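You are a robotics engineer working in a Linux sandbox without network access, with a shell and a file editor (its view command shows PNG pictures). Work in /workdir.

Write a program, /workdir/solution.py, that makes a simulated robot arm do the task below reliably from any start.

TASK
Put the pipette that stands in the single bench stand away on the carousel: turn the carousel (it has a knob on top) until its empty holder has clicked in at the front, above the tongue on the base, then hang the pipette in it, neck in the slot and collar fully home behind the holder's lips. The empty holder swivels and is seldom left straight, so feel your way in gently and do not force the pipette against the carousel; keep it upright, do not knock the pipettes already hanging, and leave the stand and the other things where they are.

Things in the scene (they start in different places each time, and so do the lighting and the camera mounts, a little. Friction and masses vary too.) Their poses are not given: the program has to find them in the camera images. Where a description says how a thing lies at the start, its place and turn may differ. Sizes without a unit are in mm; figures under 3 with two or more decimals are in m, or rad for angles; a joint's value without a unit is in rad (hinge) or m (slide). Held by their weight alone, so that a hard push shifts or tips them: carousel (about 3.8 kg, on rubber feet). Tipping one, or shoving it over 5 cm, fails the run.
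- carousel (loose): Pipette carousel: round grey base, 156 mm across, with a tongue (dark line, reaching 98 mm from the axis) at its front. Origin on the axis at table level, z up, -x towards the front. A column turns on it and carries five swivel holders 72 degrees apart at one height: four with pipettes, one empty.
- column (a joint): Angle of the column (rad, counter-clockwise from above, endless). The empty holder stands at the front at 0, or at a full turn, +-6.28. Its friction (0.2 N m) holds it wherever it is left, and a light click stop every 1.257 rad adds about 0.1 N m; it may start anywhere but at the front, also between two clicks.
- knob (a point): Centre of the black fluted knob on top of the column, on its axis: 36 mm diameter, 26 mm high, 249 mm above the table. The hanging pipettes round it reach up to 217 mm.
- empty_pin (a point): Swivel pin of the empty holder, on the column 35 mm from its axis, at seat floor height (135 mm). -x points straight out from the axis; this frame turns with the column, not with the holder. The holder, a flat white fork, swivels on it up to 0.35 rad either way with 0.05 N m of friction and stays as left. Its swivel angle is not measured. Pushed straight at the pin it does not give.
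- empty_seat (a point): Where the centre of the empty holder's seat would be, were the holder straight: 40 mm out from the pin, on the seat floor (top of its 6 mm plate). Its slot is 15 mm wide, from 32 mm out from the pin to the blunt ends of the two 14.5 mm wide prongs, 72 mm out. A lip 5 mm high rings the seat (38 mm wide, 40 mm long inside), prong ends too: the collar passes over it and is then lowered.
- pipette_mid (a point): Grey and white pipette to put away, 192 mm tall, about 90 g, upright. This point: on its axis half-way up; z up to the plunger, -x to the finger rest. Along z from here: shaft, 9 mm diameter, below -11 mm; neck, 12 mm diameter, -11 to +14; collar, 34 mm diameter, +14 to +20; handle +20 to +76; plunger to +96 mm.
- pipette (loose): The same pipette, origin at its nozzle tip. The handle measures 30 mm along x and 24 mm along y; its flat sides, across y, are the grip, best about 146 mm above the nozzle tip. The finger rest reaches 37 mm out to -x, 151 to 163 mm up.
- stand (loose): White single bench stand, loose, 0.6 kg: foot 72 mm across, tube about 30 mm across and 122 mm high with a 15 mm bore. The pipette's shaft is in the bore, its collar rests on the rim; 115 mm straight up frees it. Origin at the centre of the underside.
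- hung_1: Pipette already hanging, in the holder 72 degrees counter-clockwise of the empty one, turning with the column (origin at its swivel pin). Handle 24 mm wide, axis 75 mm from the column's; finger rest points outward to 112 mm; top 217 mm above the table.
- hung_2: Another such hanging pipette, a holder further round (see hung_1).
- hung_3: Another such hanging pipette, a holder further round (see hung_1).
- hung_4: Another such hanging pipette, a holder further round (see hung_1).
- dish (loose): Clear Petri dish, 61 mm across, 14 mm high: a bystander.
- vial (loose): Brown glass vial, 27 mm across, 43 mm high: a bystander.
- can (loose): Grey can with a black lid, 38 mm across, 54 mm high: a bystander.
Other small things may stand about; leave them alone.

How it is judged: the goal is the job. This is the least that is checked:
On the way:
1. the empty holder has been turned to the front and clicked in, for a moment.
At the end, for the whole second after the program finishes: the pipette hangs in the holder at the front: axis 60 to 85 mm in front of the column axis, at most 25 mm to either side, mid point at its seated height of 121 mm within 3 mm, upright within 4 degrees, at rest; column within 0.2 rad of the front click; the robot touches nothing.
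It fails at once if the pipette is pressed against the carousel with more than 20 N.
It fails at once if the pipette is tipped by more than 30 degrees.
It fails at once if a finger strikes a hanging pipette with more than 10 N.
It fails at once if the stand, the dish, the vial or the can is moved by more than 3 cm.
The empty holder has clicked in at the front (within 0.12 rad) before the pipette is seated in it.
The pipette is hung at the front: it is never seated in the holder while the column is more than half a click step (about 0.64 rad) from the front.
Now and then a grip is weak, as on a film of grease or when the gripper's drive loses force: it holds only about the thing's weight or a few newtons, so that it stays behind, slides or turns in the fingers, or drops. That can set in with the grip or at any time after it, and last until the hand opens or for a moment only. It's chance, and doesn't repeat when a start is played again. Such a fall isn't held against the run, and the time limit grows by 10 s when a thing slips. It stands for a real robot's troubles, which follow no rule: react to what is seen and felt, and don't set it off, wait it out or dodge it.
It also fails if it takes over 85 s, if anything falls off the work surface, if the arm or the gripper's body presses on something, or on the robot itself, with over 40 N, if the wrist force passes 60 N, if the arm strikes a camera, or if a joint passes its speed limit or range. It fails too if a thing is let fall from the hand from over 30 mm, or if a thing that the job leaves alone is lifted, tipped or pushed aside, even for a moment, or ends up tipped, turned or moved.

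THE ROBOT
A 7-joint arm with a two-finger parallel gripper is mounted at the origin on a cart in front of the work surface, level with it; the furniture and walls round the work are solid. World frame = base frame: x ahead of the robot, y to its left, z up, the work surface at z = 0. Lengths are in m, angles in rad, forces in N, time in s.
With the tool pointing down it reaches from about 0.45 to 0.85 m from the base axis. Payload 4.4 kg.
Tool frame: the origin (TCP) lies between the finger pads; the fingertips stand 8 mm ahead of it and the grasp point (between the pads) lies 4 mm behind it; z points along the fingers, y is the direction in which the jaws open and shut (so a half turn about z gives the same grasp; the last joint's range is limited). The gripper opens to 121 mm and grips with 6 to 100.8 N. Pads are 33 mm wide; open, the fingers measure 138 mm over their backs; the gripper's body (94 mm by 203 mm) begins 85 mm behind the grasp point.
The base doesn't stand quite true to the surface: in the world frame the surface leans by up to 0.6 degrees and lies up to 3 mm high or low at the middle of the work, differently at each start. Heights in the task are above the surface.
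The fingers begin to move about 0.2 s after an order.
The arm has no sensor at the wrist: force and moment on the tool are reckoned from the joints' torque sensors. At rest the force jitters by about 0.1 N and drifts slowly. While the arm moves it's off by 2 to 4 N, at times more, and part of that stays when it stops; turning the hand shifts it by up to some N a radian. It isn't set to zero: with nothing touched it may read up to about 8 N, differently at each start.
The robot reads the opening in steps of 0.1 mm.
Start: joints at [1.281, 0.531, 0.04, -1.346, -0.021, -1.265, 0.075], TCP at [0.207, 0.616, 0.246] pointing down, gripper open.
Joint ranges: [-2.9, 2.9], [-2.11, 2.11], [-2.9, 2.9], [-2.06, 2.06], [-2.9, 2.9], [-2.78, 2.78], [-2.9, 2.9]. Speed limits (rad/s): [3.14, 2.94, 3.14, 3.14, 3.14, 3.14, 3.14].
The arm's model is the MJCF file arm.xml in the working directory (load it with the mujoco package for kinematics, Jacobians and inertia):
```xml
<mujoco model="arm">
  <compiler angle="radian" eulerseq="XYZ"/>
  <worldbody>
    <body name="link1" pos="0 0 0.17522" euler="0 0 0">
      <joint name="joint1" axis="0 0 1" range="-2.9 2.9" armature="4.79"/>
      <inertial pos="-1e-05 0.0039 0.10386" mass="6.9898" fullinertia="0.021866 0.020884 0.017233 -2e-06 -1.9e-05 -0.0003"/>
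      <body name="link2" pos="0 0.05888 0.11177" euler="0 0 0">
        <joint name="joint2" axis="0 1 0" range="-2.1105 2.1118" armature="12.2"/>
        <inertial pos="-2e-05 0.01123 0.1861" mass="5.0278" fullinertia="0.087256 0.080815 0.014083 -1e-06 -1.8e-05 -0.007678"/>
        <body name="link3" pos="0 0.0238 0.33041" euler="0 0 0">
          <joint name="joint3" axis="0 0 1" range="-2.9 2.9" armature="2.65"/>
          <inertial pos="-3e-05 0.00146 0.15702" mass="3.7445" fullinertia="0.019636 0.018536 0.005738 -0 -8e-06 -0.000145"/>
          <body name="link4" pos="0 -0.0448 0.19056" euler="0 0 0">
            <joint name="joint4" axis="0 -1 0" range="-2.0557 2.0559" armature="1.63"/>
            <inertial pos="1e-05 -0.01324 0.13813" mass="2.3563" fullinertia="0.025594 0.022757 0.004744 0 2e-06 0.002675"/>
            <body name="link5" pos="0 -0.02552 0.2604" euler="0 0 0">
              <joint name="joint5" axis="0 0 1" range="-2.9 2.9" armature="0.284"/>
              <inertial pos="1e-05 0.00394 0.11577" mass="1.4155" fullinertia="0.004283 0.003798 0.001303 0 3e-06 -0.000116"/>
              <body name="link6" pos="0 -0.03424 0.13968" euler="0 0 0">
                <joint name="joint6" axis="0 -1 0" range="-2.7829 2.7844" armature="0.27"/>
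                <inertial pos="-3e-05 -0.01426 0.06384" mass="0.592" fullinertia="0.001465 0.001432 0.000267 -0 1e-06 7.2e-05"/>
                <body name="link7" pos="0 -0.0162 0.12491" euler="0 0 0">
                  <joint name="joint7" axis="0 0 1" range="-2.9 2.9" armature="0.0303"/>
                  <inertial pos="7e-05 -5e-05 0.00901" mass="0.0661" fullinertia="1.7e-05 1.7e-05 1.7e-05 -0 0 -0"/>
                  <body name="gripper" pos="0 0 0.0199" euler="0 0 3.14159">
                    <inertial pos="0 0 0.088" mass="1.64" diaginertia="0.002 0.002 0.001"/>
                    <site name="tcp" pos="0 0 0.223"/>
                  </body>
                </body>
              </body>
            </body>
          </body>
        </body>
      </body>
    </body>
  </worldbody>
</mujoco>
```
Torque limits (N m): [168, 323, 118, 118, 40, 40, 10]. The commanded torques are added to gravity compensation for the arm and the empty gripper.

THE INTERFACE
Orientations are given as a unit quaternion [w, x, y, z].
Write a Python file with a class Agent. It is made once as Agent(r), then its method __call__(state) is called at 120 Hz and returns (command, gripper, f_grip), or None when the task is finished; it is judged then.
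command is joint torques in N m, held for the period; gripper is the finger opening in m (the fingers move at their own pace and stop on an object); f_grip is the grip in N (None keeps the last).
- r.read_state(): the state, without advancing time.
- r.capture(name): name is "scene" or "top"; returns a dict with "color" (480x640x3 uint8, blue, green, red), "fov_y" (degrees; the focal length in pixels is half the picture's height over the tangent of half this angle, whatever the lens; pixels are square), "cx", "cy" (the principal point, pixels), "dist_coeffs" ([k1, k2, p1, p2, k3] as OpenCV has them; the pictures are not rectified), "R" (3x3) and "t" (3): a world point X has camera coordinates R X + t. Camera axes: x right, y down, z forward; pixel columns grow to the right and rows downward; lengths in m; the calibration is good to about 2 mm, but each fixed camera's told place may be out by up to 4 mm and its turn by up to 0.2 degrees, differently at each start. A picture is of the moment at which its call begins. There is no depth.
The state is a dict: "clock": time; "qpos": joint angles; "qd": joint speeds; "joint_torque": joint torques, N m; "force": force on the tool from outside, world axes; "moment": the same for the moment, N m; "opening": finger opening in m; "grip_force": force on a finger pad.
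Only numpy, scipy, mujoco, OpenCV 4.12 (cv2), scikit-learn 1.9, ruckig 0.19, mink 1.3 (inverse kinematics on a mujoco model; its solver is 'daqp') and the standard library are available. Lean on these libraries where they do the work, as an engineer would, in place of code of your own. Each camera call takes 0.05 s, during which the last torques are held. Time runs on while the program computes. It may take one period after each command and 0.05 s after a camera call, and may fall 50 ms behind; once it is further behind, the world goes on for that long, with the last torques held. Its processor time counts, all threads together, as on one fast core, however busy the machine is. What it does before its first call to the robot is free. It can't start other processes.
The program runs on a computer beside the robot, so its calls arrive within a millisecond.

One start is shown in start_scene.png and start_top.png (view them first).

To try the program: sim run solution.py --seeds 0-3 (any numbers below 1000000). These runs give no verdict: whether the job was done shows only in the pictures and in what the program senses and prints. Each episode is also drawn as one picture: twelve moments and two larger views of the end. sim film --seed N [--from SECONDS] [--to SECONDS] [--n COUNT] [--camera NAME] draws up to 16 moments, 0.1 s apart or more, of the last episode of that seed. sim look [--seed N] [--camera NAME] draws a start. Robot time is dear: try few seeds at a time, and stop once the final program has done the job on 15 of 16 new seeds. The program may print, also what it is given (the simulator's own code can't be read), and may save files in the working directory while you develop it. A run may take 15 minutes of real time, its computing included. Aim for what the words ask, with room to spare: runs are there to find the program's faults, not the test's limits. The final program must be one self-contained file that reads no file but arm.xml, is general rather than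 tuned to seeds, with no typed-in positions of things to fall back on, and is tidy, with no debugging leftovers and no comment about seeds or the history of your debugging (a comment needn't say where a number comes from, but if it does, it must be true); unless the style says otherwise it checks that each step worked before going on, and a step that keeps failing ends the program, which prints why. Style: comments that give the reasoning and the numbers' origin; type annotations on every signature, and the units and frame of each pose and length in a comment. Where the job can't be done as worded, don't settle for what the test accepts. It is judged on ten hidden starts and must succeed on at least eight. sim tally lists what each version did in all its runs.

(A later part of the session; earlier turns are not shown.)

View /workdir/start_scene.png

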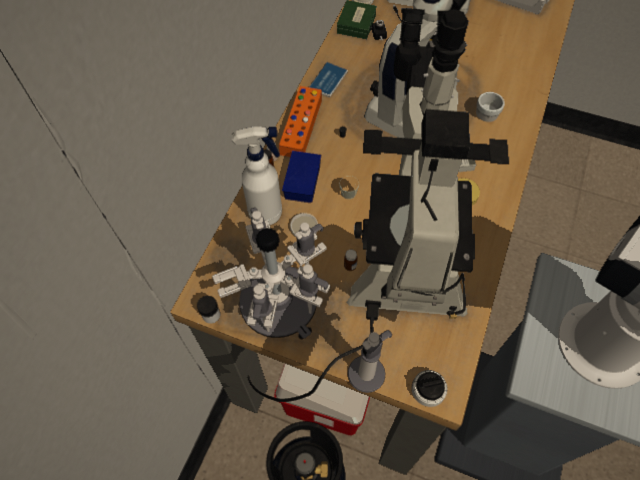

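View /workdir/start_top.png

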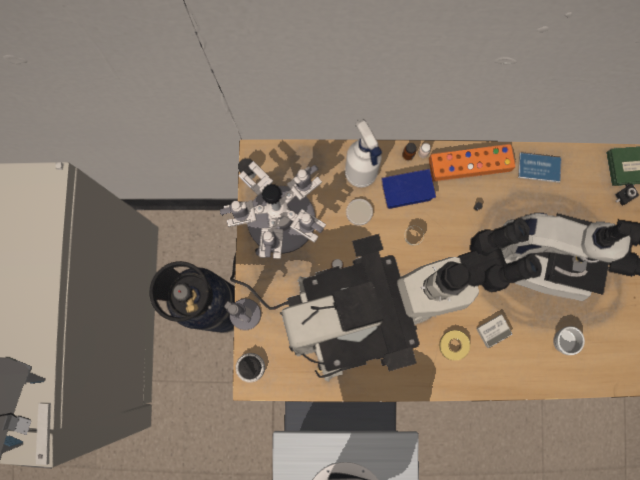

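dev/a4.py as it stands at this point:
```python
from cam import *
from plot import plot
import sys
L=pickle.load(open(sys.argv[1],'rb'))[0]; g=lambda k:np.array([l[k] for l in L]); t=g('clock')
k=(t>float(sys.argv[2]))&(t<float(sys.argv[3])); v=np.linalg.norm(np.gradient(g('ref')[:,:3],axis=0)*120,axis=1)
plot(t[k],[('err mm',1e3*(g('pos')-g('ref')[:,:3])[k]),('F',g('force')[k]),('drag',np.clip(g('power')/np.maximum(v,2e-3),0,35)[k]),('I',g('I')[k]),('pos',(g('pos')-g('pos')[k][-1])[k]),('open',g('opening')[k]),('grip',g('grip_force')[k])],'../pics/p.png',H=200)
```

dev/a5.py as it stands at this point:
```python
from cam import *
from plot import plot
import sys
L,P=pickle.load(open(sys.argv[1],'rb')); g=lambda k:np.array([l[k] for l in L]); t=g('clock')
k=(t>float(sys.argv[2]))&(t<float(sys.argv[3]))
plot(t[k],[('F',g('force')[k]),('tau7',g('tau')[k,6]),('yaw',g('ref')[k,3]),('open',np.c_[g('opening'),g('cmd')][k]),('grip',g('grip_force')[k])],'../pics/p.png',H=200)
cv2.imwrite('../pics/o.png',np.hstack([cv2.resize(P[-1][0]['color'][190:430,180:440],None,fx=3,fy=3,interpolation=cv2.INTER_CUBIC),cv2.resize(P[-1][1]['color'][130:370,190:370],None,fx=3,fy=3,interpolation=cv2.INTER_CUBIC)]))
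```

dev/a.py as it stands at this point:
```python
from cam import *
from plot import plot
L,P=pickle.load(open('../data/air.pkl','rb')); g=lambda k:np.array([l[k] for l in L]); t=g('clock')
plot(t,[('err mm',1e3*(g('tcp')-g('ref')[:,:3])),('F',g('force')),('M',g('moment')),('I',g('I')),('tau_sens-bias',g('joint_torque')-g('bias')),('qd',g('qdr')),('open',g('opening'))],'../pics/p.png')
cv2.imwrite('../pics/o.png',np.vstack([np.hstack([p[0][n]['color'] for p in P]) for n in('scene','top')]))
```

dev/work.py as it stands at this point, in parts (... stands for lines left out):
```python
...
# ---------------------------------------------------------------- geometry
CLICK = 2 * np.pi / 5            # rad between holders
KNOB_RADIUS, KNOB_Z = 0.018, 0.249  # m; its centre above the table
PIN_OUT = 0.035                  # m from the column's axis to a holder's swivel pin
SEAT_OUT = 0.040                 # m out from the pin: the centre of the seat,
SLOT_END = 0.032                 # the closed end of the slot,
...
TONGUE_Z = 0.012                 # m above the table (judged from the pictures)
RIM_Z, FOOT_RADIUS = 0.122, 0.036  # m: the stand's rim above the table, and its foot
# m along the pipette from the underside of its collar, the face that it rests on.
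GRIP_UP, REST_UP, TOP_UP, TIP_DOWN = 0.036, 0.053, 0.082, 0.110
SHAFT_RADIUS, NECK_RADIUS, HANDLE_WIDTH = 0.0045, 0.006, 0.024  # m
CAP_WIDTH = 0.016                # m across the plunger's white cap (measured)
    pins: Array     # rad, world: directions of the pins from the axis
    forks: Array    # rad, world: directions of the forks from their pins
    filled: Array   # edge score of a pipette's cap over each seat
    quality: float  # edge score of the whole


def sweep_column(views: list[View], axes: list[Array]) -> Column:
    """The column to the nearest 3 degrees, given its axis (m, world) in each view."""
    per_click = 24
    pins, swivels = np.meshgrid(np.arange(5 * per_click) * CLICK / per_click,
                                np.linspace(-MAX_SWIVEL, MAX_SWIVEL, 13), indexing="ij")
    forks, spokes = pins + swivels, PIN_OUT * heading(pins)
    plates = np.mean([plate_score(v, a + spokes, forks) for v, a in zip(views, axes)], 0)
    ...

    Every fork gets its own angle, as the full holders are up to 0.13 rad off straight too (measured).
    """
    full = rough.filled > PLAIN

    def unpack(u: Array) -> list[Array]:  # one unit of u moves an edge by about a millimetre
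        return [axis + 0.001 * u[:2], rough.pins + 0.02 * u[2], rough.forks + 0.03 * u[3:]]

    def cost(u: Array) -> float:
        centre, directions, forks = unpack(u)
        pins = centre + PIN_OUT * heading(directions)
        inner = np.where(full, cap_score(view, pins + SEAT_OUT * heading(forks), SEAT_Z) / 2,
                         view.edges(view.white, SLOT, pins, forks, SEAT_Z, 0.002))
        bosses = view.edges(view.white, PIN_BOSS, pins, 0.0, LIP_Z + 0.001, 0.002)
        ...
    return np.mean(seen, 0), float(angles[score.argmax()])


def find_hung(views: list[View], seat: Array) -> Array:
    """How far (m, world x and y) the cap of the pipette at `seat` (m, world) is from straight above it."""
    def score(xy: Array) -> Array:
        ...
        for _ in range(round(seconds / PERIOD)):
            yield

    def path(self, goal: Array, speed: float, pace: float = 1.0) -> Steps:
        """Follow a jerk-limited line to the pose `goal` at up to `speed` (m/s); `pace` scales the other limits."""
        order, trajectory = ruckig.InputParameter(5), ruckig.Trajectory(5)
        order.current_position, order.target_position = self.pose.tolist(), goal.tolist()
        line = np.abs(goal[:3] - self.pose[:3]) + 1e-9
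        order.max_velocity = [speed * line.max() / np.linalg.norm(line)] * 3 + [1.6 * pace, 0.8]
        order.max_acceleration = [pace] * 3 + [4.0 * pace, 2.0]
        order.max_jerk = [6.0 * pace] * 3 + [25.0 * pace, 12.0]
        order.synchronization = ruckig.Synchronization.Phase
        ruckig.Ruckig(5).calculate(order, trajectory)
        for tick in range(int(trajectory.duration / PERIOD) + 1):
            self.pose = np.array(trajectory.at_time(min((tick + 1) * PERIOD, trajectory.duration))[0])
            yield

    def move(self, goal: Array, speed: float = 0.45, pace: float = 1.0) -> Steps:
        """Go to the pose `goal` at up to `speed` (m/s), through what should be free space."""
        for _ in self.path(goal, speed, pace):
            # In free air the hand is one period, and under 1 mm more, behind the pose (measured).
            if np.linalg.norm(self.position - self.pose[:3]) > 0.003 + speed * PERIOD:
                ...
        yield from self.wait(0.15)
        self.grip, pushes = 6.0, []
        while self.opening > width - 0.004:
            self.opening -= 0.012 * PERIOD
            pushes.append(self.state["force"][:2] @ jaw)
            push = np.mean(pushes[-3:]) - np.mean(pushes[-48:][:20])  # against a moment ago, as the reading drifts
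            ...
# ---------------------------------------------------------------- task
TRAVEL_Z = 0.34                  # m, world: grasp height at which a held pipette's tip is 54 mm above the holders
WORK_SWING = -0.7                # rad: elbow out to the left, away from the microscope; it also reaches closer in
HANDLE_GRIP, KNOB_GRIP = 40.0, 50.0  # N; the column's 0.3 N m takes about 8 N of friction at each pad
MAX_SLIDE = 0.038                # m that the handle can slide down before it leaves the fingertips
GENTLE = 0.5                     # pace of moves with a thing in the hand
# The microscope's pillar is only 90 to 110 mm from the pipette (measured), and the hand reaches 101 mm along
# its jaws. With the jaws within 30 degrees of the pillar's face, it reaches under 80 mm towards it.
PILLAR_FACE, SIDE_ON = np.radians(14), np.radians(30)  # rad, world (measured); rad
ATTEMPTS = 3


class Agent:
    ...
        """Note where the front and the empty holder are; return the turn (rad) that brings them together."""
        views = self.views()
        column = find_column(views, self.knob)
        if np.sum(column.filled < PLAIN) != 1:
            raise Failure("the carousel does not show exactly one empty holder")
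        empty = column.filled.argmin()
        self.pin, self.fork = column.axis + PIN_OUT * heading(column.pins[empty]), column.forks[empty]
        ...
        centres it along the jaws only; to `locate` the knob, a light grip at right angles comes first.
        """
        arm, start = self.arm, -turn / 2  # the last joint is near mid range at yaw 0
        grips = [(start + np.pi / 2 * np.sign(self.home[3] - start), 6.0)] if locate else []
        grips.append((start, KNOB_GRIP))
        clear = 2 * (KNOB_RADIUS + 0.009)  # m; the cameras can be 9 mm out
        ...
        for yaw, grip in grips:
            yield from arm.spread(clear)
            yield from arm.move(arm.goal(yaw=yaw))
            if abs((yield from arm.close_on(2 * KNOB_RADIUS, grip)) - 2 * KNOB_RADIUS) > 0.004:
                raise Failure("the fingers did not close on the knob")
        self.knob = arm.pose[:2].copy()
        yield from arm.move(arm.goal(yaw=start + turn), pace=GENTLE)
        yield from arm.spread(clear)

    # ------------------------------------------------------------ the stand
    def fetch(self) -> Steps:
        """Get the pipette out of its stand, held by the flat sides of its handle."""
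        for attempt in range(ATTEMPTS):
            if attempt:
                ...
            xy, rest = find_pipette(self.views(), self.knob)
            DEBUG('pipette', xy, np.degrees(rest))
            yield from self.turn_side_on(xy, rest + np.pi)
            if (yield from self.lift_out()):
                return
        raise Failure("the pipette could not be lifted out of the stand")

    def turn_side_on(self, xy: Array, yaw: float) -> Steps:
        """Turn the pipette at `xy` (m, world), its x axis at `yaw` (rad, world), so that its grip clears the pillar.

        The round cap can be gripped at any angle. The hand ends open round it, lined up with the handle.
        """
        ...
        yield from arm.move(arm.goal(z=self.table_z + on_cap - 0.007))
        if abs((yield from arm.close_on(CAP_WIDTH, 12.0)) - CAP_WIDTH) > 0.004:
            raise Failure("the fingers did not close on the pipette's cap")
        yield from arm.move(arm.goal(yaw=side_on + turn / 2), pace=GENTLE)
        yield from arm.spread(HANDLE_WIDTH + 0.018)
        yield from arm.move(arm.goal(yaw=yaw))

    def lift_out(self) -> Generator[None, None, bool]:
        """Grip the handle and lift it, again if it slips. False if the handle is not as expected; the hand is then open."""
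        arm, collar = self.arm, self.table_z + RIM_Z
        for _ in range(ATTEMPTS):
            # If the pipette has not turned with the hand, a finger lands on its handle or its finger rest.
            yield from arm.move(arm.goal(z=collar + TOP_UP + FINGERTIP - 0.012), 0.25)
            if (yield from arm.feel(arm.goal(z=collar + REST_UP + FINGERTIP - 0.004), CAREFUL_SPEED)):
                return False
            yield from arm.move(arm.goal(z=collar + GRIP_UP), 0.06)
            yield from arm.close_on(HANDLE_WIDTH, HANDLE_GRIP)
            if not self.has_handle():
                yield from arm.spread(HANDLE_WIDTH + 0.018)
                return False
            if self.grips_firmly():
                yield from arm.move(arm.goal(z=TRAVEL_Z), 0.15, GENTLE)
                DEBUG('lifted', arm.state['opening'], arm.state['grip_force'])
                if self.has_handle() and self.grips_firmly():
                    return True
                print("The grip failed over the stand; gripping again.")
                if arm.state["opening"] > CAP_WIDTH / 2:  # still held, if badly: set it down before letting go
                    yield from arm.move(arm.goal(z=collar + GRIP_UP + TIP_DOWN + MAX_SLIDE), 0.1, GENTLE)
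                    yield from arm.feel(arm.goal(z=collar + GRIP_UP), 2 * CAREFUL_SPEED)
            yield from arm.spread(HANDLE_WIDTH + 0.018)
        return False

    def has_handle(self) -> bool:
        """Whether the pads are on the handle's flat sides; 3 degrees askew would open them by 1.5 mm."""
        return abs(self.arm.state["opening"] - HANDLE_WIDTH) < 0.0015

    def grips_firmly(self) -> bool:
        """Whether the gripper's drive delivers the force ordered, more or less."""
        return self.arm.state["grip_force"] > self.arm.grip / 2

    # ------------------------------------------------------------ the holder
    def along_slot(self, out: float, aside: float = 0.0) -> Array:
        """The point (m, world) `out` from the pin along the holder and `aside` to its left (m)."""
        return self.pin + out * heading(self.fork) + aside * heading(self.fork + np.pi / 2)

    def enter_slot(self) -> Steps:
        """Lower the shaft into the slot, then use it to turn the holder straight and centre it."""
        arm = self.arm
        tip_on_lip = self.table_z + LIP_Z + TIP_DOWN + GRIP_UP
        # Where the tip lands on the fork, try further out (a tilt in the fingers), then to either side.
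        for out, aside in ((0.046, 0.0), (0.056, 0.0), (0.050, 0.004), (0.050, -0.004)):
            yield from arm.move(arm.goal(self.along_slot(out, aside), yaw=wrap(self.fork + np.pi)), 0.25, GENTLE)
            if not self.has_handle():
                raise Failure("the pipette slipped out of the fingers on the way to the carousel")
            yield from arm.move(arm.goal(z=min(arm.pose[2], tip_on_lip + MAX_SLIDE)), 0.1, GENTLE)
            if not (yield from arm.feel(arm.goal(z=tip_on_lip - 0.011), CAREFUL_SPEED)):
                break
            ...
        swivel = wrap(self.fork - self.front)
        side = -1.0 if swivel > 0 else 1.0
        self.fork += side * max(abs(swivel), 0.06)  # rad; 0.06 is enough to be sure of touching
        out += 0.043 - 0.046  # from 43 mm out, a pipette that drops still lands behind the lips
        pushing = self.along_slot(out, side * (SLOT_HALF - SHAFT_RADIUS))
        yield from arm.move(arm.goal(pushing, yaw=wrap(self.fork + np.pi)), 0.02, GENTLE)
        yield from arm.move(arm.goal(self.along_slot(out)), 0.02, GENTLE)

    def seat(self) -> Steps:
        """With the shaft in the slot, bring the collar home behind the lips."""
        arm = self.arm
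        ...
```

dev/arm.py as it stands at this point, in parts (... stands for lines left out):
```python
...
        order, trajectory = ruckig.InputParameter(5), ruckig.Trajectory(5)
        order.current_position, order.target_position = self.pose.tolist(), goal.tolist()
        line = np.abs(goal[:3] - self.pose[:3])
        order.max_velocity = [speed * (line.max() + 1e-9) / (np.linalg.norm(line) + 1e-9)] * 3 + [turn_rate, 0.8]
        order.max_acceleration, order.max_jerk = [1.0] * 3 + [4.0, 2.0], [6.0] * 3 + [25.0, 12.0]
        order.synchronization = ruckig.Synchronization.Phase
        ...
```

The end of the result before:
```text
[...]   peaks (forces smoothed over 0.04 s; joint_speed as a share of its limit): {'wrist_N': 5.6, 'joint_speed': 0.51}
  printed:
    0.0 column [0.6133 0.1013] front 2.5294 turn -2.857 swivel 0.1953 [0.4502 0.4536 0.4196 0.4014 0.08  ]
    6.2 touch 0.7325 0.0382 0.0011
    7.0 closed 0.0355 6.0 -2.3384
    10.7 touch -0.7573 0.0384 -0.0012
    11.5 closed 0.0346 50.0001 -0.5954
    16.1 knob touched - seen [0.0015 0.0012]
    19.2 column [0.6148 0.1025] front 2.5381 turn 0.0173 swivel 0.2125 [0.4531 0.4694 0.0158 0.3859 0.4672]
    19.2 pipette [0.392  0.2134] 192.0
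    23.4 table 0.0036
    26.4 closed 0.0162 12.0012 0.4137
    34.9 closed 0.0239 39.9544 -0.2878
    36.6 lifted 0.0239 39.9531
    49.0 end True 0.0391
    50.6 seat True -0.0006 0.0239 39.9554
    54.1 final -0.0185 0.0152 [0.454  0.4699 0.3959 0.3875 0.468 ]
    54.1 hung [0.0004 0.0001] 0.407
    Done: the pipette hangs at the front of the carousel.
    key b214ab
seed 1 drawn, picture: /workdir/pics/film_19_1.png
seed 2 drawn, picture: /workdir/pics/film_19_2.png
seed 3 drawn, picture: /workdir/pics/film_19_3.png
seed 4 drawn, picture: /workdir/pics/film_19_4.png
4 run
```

```bash
cd /workdir/dev; python a4.py ../data/r_10980b.pkl 4 61; cp ../pics/p.png ../pics/p1.png; python a5.py ../data/r_10980b.pkl 5 17
```

View /workdir/pics/p1.png

View /workdir/pics/p.png

View /workdir/pics/film_19_1.png

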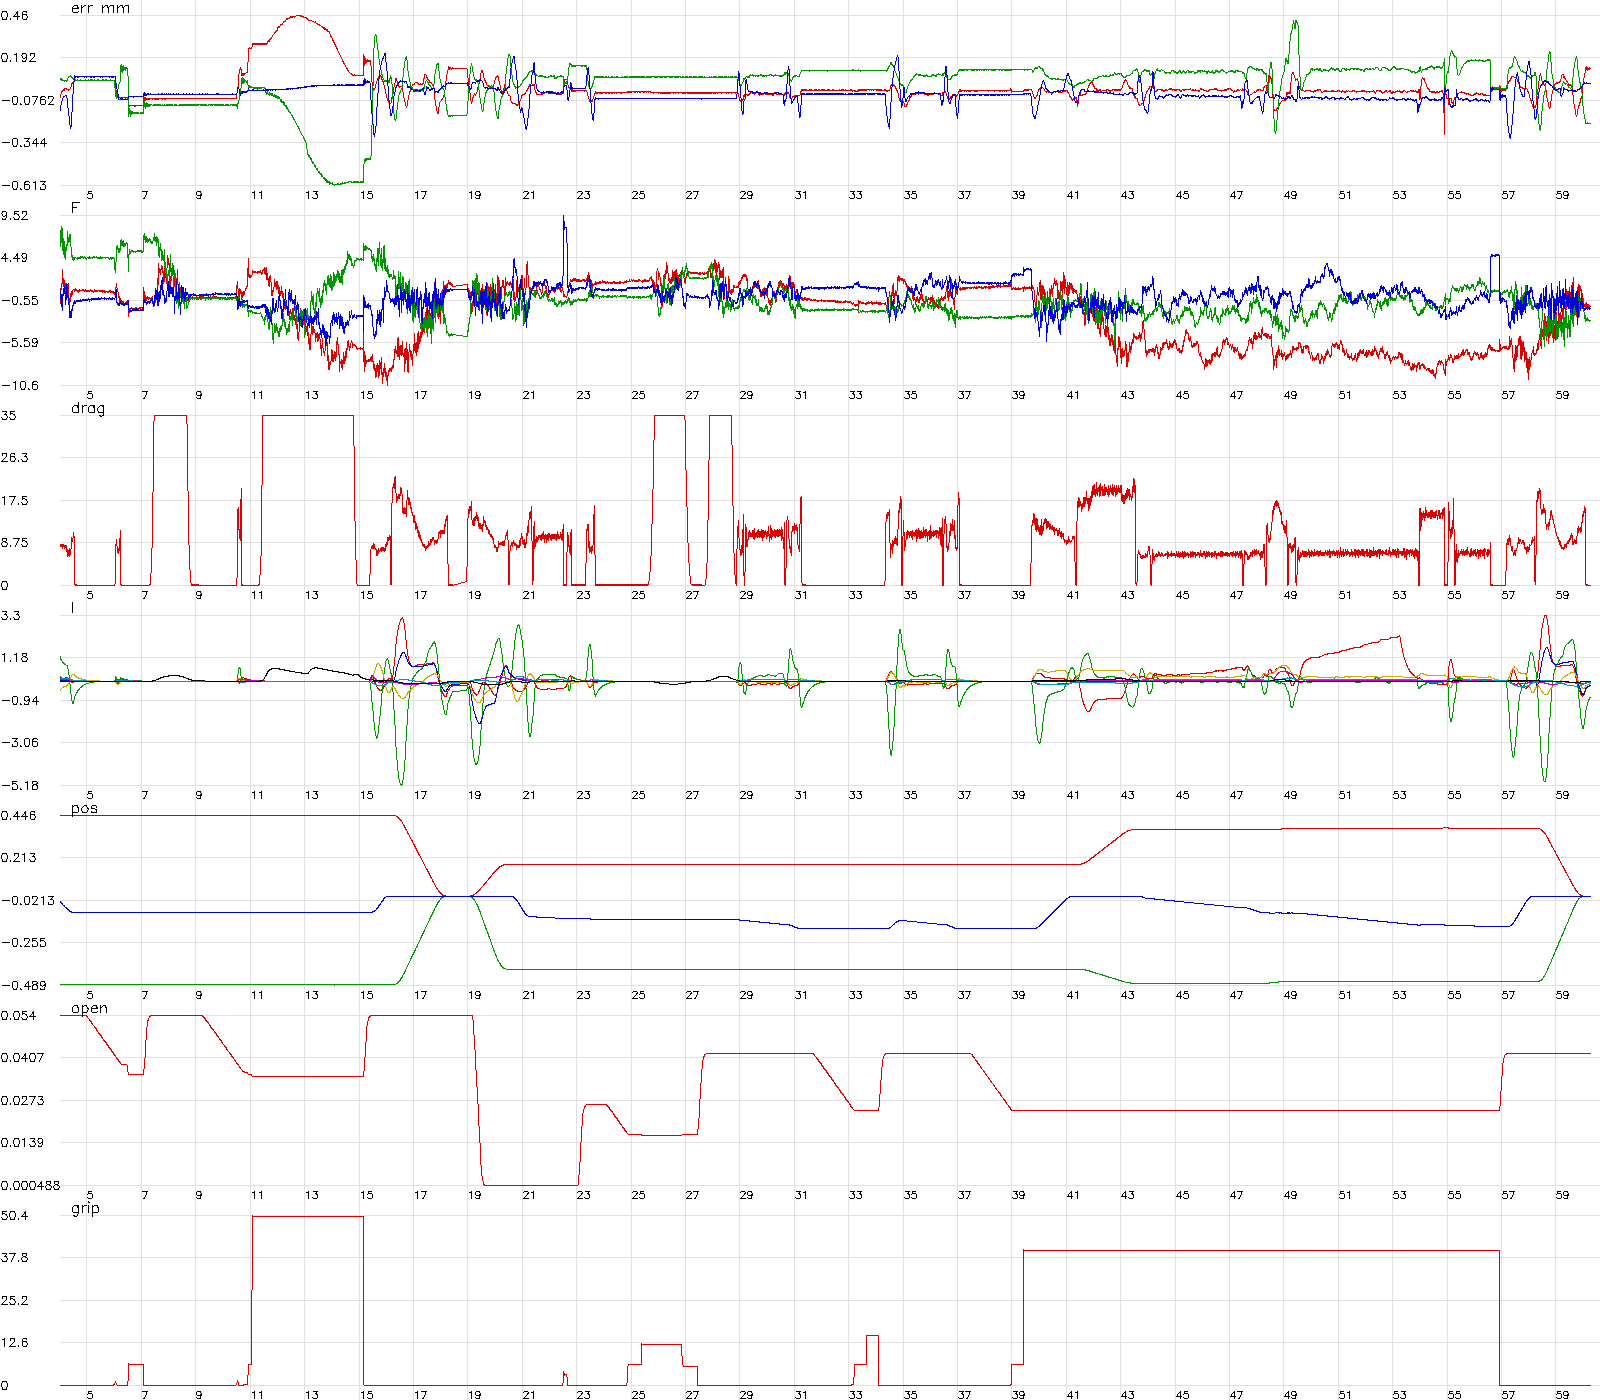

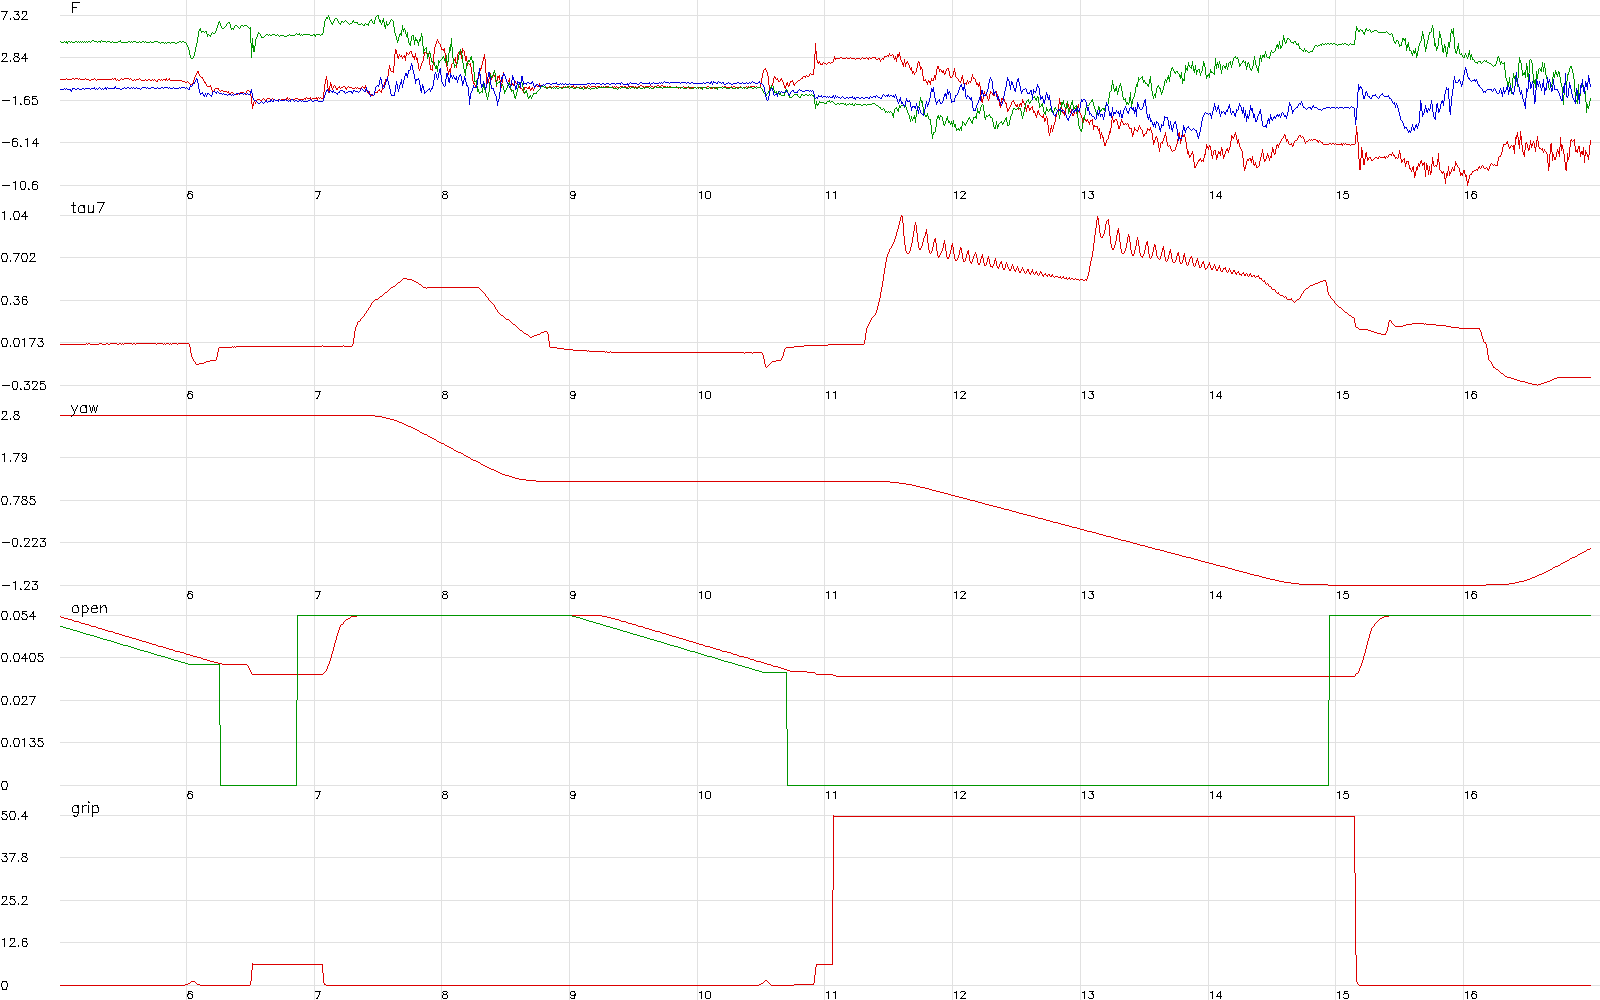

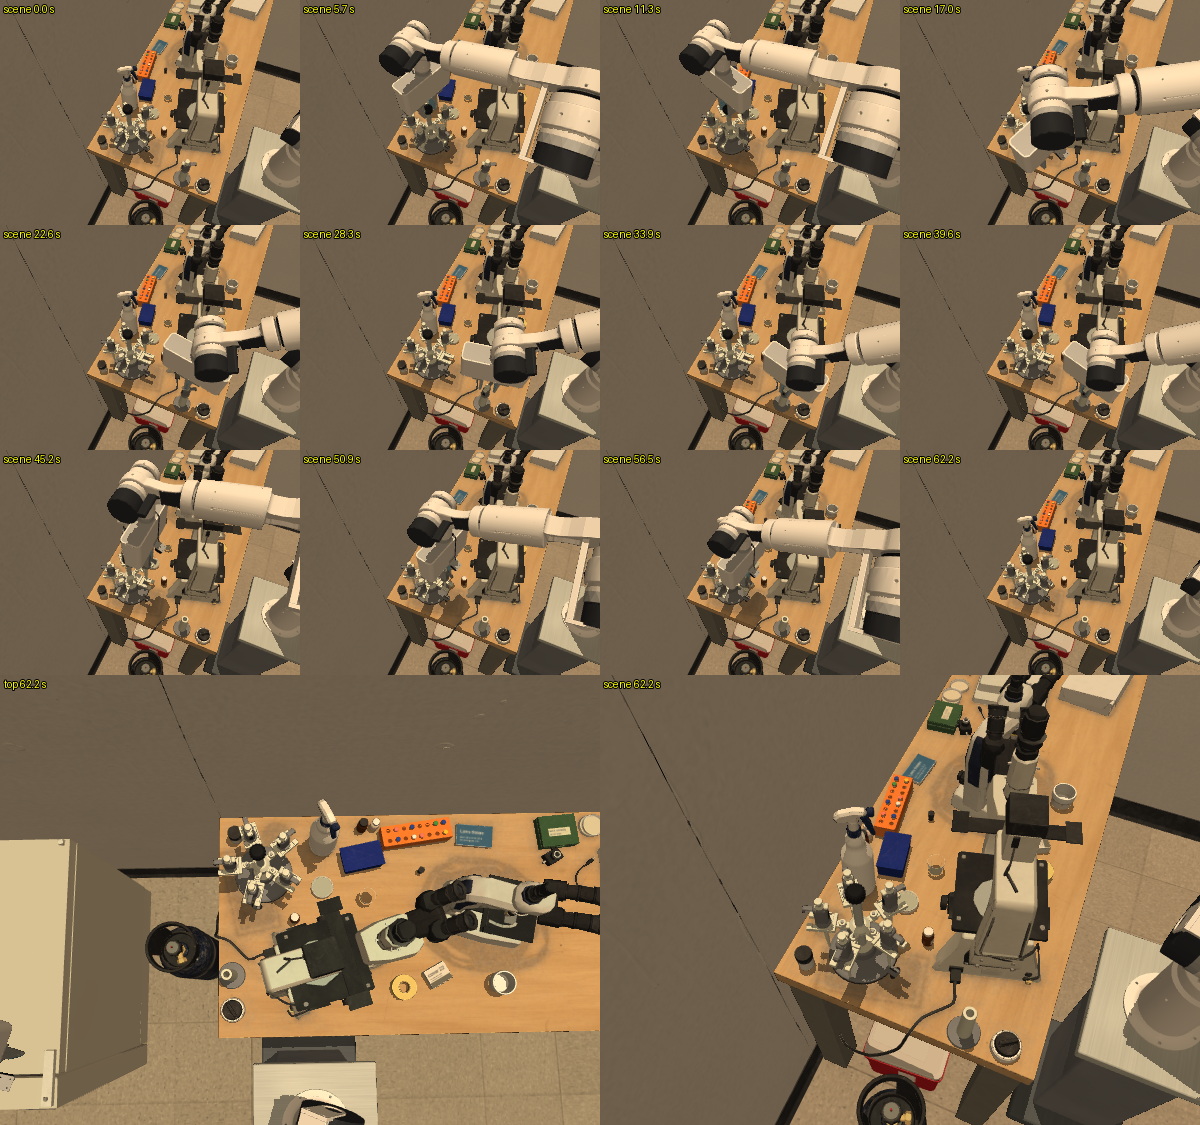

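```bash
cd /workdir/dev; python - <<'E'
s=open('work.py').read()
def R(a,b,n=1):
    global s
    assert s.count(a)>=1,a
    if n: assert s.count(a)==n,(a,s.count(a))
    s=s.replace(a,b)
R('''    quality: float  # edge score of the whole

''','''    quality: float  # edge score of the whole

    @property
    def full(self) -> Array:
        """Which holders have a pipette. At most one is empty; it scores under a third of the others (measured)."""
        return self.filled > 0.6 * np.sort(self.filled)[1]

''')
R('''    full = rough.filled > PLAIN

''','')
R('np.where(full,','np.where(rough.full,')
R('''        if np.sum(column.filled < PLAIN) != 1:
            raise Failure("the carousel does not show exactly one empty holder")''','''        if column.full.all():
            raise Failure("the carousel shows no empty holder")''')
# pacing
R('''def path(self, goal: Array, speed: float, pace: float = 1.0) -> Steps:
        """Follow a jerk-limited line to the pose `goal` at up to `speed` (m/s); `pace` scales the other limits."""''','''def path(self, goal: Array, speed: float, acceleration: float = 1.0, turn_rate: float = 1.6) -> Steps:
        """Follow a jerk-limited line to the pose `goal`, within the given limits (m/s, m/s^2, rad/s)."""''')
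R('[1.6 * pace, 0.8]','[turn_rate, 0.8]')
R('''        order.max_acceleration = [pace] * 3 + [4.0 * pace, 2.0]
        order.max_jerk = [6.0 * pace] * 3 + [25.0 * pace, 12.0]
''','''        order.max_acceleration = [acceleration] * 3 + [2.5 * turn_rate, 2.0]
        order.max_jerk = [6 * limit for limit in order.max_acceleration]
''')
R('''def move(self, goal: Array, speed: float = 0.45, pace: float = 1.0) -> Steps:
        """Go to the pose `goal` at up to `speed` (m/s), through what should be free space."""
        for _ in self.path(goal, speed, pace):''','''def move(self, goal: Array, speed: float = 0.45, acceleration: float = 1.0, turn_rate: float = 1.6) -> Steps:
        """Go to the pose `goal` (limits in m/s, m/s^2, rad/s) through what should be free space."""
        for _ in self.path(goal, speed, acceleration, turn_rate):''')
R('pace=GENTLE','turn_rate=1.0',2)
R('GENTLE = 0.5                     # pace of moves with a thing in the hand','GENTLE = 0.5                     # m/s^2 with the pipette in hand: even hanging free it would lean only 3 degrees')
R('self.opening -= 0.012 * PERIOD','self.opening -= 0.015 * PERIOD')
R('''PIN_OUT = 0.035 ''','''KNOB_WIDTH = 0.0354              # m between pads that touch its flutes (measured)
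PIN_OUT = 0.035 ''')
R("grips = [(start + np.pi / 2 * np.sign(self.home[3] - start), 6.0)]","grips = [(start - np.copysign(np.pi / 2, start), 6.0)]")
R("if abs((yield from arm.close_on(2 * KNOB_RADIUS, grip)) - 2 * KNOB_RADIUS) > 0.004:","if abs((yield from arm.close_on(KNOB_WIDTH, grip)) - KNOB_WIDTH) > 0.004:")
R("self.knob = arm.pose[:2].copy()","self.knob = arm.position[:2]")
R('HANDLE_GRIP, KNOB_GRIP =','HANDLE_CLEAR = 0.042             # m of opening that passes the handle at any angle: its diagonal is 38.4 mm\nHANDLE_GRIP, KNOB_GRIP =')
R('HANDLE_WIDTH + 0.018','HANDLE_CLEAR',0)
R('''            if (yield from self.lift_out()):
                return
        raise Failure("the pipette could not be lifted out of the stand")''','''            if (yield from self.lift_out()):
                above = self.arm.goal(self.along_slot(ENTRIES[0][0]), yaw=wrap(self.fork + np.pi))
                yield from self.arm.move(above, 0.25, GENTLE)
                if self.has_pipette():
                    return
                print("The pipette slipped out of the fingers on the way; looking for it in the stand.")
        raise Failure("the pipette could not be taken from the stand")''')
R('"""Get the pipette out of its stand, held by the flat sides of its handle."""','"""Take the pipette from its stand by the flat sides of its handle, and carry it over the empty holder."""')
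R('ATTEMPTS = 3\n','''# Places (m out from the pin, m to the left) at which the tip tries the slot: mid-way along it, then
# further out for a pipette that leans in the fingers, then to either side.
ENTRIES = ((0.046, 0.0), (0.056, 0.0), (0.050, 0.004), (0.050, -0.004))
ATTEMPTS = 3
''')
i=s.index('    def lift_out'); j=s.index('    def has_handle')
s=s[:i]+'''    def lift_out(self) -> Generator[None, None, bool]:
        """Grip the handle and lift it, again if the grip is weak. If that fails, the hand is left open."""
        arm, collar = self.arm, self.table_z + RIM_Z
        for _ in range(ATTEMPTS):
            if not (yield from self.straddle(collar)):
                return False
            yield from arm.close_on(HANDLE_WIDTH, HANDLE_GRIP)
            if not self.has_handle():
                yield from arm.spread(HANDLE_CLEAR)
                return False
            if self.grips_firmly():
                yield from arm.move(arm.goal(z=TRAVEL_Z), 0.15, GENTLE)
                DEBUG('lifted', arm.state['opening'], arm.state['grip_force'])
                if self.has_handle() and self.grips_firmly():
                    return True
                if self.has_pipette():  # but badly: set it down before letting go
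                    yield from arm.feel(arm.goal(z=collar + GRIP_UP), 2 * CAREFUL_SPEED)
            print("The grip on the handle is weak; gripping again.")
            yield from arm.spread(HANDLE_CLEAR)
        return False

    def straddle(self, collar: float) -> Generator[None, None, bool]:
        """Lower the open fingers to the grip of a pipette whose collar rests at height `collar` (m, world).

        False if a finger lands on the handle or the finger rest, as when the pipette is not turned as believed.
        """
        arm = self.arm
        over_handle, past_rest = collar + FINGERTIP + HANDLE_UP + 0.006, collar + FINGERTIP + REST_UP - 0.004
        if arm.pose[2] > past_rest + 0.001:
            yield from arm.move(arm.goal(z=min(arm.pose[2], over_handle)), 0.25)
            if (yield from arm.feel(arm.goal(z=past_rest), CAREFUL_SPEED)):
                return False
        yield from arm.move(arm.goal(z=collar + GRIP_UP), 0.06)
        return True

    def has_pipette(self) -> bool:
        """Whether the shut fingers hold it at all, if only by the cap."""
        return self.arm.state["opening"] > CAP_WIDTH / 2

'''+s[j:]
R('GRIP_UP, REST_UP, TOP_UP, TIP_DOWN = 0.036, 0.053, 0.082, 0.110','GRIP_UP, TIP_DOWN = 0.036, 0.110\nREST_UP, HANDLE_UP, TOP_UP = 0.053, 0.062, 0.082  # tops of the finger rest, the handle and the plunger')
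R('''        # Where the tip lands on the fork, try further out (a tilt in the fingers), then to either side.
        for out, aside in ((0.046, 0.0), (0.056, 0.0), (0.050, 0.004), (0.050, -0.004)):
            yield from arm.move(arm.goal(self.along_slot(out, aside), yaw=wrap(self.fork + np.pi)), 0.25, GENTLE)
            if not self.has_handle():
                raise Failure("the pipette slipped out of the fingers on the way to the carousel")
''','''        for out, aside in ENTRIES:
            yield from arm.move(arm.goal(self.along_slot(out, aside)), 0.05, GENTLE)
''')
R("        out += 0.043 - 0.046  # from 43 mm out, a pipette that drops still lands behind the lips\n","        out = 0.043  # m: from here a pipette that drops still lands behind the lips\n")
i=s.index('    def seat(self)')
s=s[:i]+'''    def seat(self) -> Generator[None, None, bool]:
        """With the shaft in the slot, bring the collar home behind the lips; True if it was felt to get there."""
        arm = self.arm
        seated = self.table_z + SEAT_Z + GRIP_UP
        if arm.pose[2] > seated + OVER_LIP + 0.001:
            if (yield from arm.feel(arm.goal(z=seated + OVER_LIP), CAREFUL_SPEED)):
                DEBUG('landed early', arm.pose[2] - seated)
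                # The pipette has slid down in the fingers, and its collar is down already.
                yield from arm.move(arm.goal(z=arm.pose[2] + OVER_LIP), 0.03, GENTLE)
        # The neck meets the slot's end 2 mm past the seat's centre. In a weak grip the pipette gives way
        # unfelt, but its neck is at the end all the same.
        outward = heading(self.fork)
        at_end = yield from arm.feel(arm.goal(arm.pose[:2] - 0.010 * outward), 0.006, 1.2)
        DEBUG('end', at_end, (arm.pose[:2] - self.pin) @ heading(self.fork))
        yield from arm.move(arm.goal(arm.pose[:2] + (SEAT_OUT - SLOT_END - NECK_RADIUS) * outward), 0.02, GENTLE)
        landed = yield from arm.feel(arm.goal(z=seated - 0.005), TOUCH_SPEED)
        DEBUG('seat', landed, arm.pose[2] - seated, arm.state['opening'], arm.state['grip_force'])
        return at_end and landed and arm.pose[2] < seated + 0.003  # on a lip it would be 5 mm high

    def hang(self) -> Steps:
        """Seat the pipette, let go and look. Unless it is both felt and seen to be home, seat it again."""
        for attempt in range(ATTEMPTS):
            if attempt:
                print("The pipette may not be home in the holder; seating it again.")
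                yield from self.regrip()
            felt_home = self.has_pipette() and (yield from self.seat())
            yield from self.arm.spread(HANDLE_CLEAR)
            yield from self.withdraw_and_look()
            if self.seen_home() and felt_home:
                return
        raise Failure("the pipette could not be got home behind the holder's lips")

    def seen_home(self) -> bool:
        """Note how the front holder lies now; whether the pipette's cap is straight above its seat."""
        views = self.views()
        column = find_column(views, self.knob)
        holder = np.abs(wrap(column.pins - self.front)).argmin()
        DEBUG('final', wrap(column.pins[holder] - self.front), wrap(column.forks[holder] - self.fork), column.filled)
        if abs(wrap(column.pins[holder] - self.front)) > 0.12:
            raise Failure("the column has been turned away from the front")
        self.pin, self.fork = column.axis + PIN_OUT * heading(column.pins[holder]), column.forks[holder]
        offset = cap_offset(views, self.along_slot(SEAT_OUT))
        return np.linalg.norm(offset) < 0.005  # m: the collar's 3 mm of room, and 2 mm for the cameras

    def regrip(self) -> Steps:
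        """Take the pipette in the holder by its handle, and raise its collar over the lips."""
        arm, collar = self.arm, self.table_z + SEAT_Z
        yield from arm.move(arm.goal(self.along_slot(SEAT_OUT), yaw=wrap(self.fork + np.pi), swing=WORK_SWING))
        if not (yield from self.straddle(collar)):
            raise Failure("the fingers do not get past the top of the pipette in the holder")
        yield from arm.close_on(HANDLE_WIDTH, HANDLE_GRIP)
        yield from arm.move(arm.goal(z=collar + GRIP_UP + OVER_LIP), 0.02, GENTLE)
        # Back off, as a touch is only felt after a short run at a steady speed.
        yield from arm.move(arm.goal(arm.pose[:2] + 0.002 * heading(self.fork)), 0.02, GENTLE)
'''
R('def find_hung','def cap_offset')
R('MAX_SLIDE = 0.038 ','OVER_LIP = 0.009                 # m: the 5 mm lip, 2 mm for the table\'s lean between stand and holder, 2 mm spare\nMAX_SLIDE = 0.038 ')
open('work.py','w').write(s)
E
cat > inj.py <<'E'

_B=Agent
class Agent(_B):
    n=0;m=0;k=0
    def turn_knob(s,turn,locate):
        if 'knob' in INJ and locate: turn*=0.8
        yield from super().turn_knob(turn,locate)
    def turn_side_on(s,xy,yaw):
        s.n+=1
        if 'cap' in INJ and s.n==1:
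            a=s.arm; o=a.move
            def mv(g,*p,**k):
                if k.get('turn_rate')==1.0: g=g.copy(); g[3]=a.pose[3]+.55*(g[3]-a.pose[3])
                return o(g,*p,**k)
            a.move=mv; yield from super().turn_side_on(xy,yaw); del a.move
        else: yield from super().turn_side_on(xy,yaw)
    def straddle(s,collar):
        ok=yield from super().straddle(collar); s.k+=1
        if 'slide' in INJ and s.k==1: yield from s.arm.move(s.arm.goal(z=s.arm.pose[2]+.022),.06)
        return ok
    def enter_slot(s):
        if 'miss' in INJ: s.fork+=0.10
        yield from super().enter_slot()
    def seat(s):
        s.m+=1; a=s.arm
        if 'lip' in INJ and s.m==1:
            yield from a.move(a.goal(s.along_slot(.048)),.02); yield from a.feel(a.goal(z=.16),.015); return False
        return (yield from super().seat())
    def __call__(s,st):
        o=super().__call__(st)
        if o and 'behind' in INJ and s.k==1:
            if s.arm.grip==40 and s.arm.opening==0 and s.arm.pose[2]<.2 and st['grip_force']>30: s.slip=True
            if getattr(s,'slip',0) and s.arm.pose[2]<.2 and s.arm.speeds.any() and s.arm.pose[2]>s.table_z+.159: return o[0],.026,o[2]
        return o
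E
(cat work.py dbg_tail.py; echo "INJ=['knob','cap']"; cat inj.py) > ia.py; (cat work.py dbg_tail.py; echo "INJ=['slide','miss']"; cat inj.py) > ib.py; (cat work.py dbg_tail.py; echo "INJ=['behind','lip']"; cat inj.py) > ic.py; cd ..; sim run dev/ia.py --seeds 6; sim run dev/ib.py --seeds 5;  sim run dev/ic.py --seeds 8
```

```text
seed 6: ran (76.23 s, 1.62 s of it while the program computed)
  peaks (forces smoothed over 0.04 s; joint_speed as a share of its limit): {'wrist_N': 5.48, 'joint_speed': 0.51}
  printed:
    0.0 column [0.611  0.1319] front 2.6518 turn -1.1701 swivel 0.3361 [0.4272 0.4223 0.4257 0.055  0.44  ]
    5.5 touch -1.053 0.0394 -0.002
    6.4 closed 0.0354 6.0 1.3101
    9.7 touch 0.9953 0.0396 0.0021
    10.5 closed 0.0348 50.0 -1.0428
    12.5 knob touched - seen [-0.0028  0.0012]
    15.3 column [0.6081 0.133 ] front 2.6516 turn -0.2383 swivel 0.3351 [0.4234 0.4316 0.0411 0.3955 0.4326]
    20.1 touch -0.6327 0.0357 -0.0002
    20.8 closed 0.0348 49.9999 0.7546
    22.1 knob touched - seen [-0.0028  0.0011]
    24.9 column [0.6081 0.133 ] front 2.6516 turn -0.011 swivel 0.327 [0.4177 0.4237 0.0164 0.4214 0.4609]
    24.9 pipette [0.4094 0.2175] 224.0
    28.7 table 0.0038
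    31.5 closed 0.0162 12.0047 -0.2283
    37.3 touch -0.6311 0.0304 -0.0032
    38.2 closed 0.0278 39.9836 1.9394
    41.4 pipette [0.4103 0.2175] 243.0
    45.0 table 0.0038
    47.8 closed 0.0162 12.0039 -0.3987
    54.0 touch -0.6768 0.024 -0.0
    54.6 closed 0.0239 39.9901 -0.0968
    56.3 lifted 0.0239 39.9898
    69.2 end True 0.0391
    70.8 seat True -0.0009 0.0239 39.9871
    74.3 final 0.0086 0.0018 [0.4207 0.431  0.4131 0.3882 0.4521]
    74.3 hung [-0.0001  0.0005] 0.435
    Done: the pipette hangs at the front of the carousel.
    key 0d340b
seed 6 drawn, picture: /workdir/pics/film_20_6.png
1 run
seed 5: ran (68.38 s, 1.3 s of it while the program computed)
  peaks (forces smoothed over 0.04 s; joint_speed as a share of its limit): {'wrist_N': 5.65, 'joint_speed': 0.51}
  printed:
    0.0 column [0.6271 0.1453] front 2.6055 turn -2.8806 swivel 0.3391 [0.4417 0.4742 0.3913 0.4079 0.1055]
    5.6 touch 0.626 0.0364 0.0005
    6.4 closed 0.0354 6.0 -1.3979
    9.8 touch 0.6915 0.0384 0.0015
    10.6 closed 0.0346 50.0001 -2.719
    14.5 knob touched - seen [-0.0014  0.0009]
    17.7 column [0.6257 0.1463] front 2.6142 turn 0.0027 swivel 0.334 [ 0.4447  0.4529 -0.0153  0.3759  0.4972]
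    17.7 pipette [0.3676 0.2124] 169.0
    22.3 table 0.0005
    25.1 closed 0.0162 12.0018 -0.55
    33.0 closed 0.0238 40.0 -0.3932
    34.5 lifted 0.0238 39.9999
    46.3 landed early 0.022
    47.8 end True 0.0382
    49.3 seat True 0.022 0.0238 40.0011
    52.7 final -0.0025 -0.0113 [0.4459 0.4554 0.3813 0.375  0.4965]
    52.7 hung [ 0.0002 -0.0003] 0.3964
    The pipette may not be home in the holder; seating it again.
    59.8 closed 0.0239 39.9407 0.2123
    61.5 end True 0.0382
    63.0 seat True -0.0001 0.0239 39.9424
    66.4 final -0.0028 -0.001 [0.4347 0.4546 0.3953 0.3859 0.4887]
    66.4 hung [0.0003 0.    ] 0.392
    Done: the pipette hangs at the front of the carousel.
    key 664b2a
seed 5 drawn, picture: /workdir/pics/film_21_5.png
1 run
seed 8: stopped at 85.00 s: out of time (85.0 s, 1.03 s of it while the program computed)
  peaks (forces smoothed over 0.04 s; joint_speed as a share of its limit): {'wrist_N': 5.25, 'joint_speed': 0.51}
  printed:
    0.0 column [0.6338 0.1313] front 2.8475 turn -1.8504 swivel -0.2123 [0.4506 0.4321 0.4104 0.0454 0.4231]
    5.7 touch -0.6866 0.0366 -0.0006
    6.4 closed 0.0353 6.0001 0.4182
    9.8 touch 0.8068 0.0392 0.0019
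    10.6 closed 0.0346 50.0 -1.529
    13.5 knob touched - seen [-0.0019  0.0007]
    16.4 column [0.6318 0.1317] front 2.8383 turn -0.0153 swivel -0.2185 [0.458  0.443  0.0178 0.4268 0.4291]
    16.4 pipette [0.4043 0.2134] 186.0
    20.9 table 0.0001
    23.7 closed 0.0162 11.9999 0.2776
    31.4 closed 0.0239 39.9848 -0.377
    33.1 lifted 0.0005 0.0
    The grip on the handle is weak; gripping again.
    38.9 closed 0.0239 39.9927 -0.2478
    40.6 lifted 0.0239 39.9927
    56.4 final 0.0201 0.0091 [0.4544 0.4272 0.1109 0.4053 0.4573]
    56.4 hung [ 0.0059 -0.0018] 0.3753
    The pipette may not be home in the holder; seating it again.
    63.7 closed 0.0239 39.9539 0.2958
    66.3 end False 0.032
    67.9 seat True -0.0003 0.0239 39.9536
    71.4 final 0.016 -0.0102 [0.4546 0.426  0.2971 0.4046 0.4571]
    71.4 hung [-0.0025  0.0003] 0.4178
    The pipette may not be home in the holder; seating it again.
    78.6 closed 0.0239 39.9961 -0.3931
    80.7 end True 0.036
    82.2 seat True -0.0001 0.0239 39.9962
seed 8 drawn, picture: /workdir/pics/film_22_8.png
1 run
```

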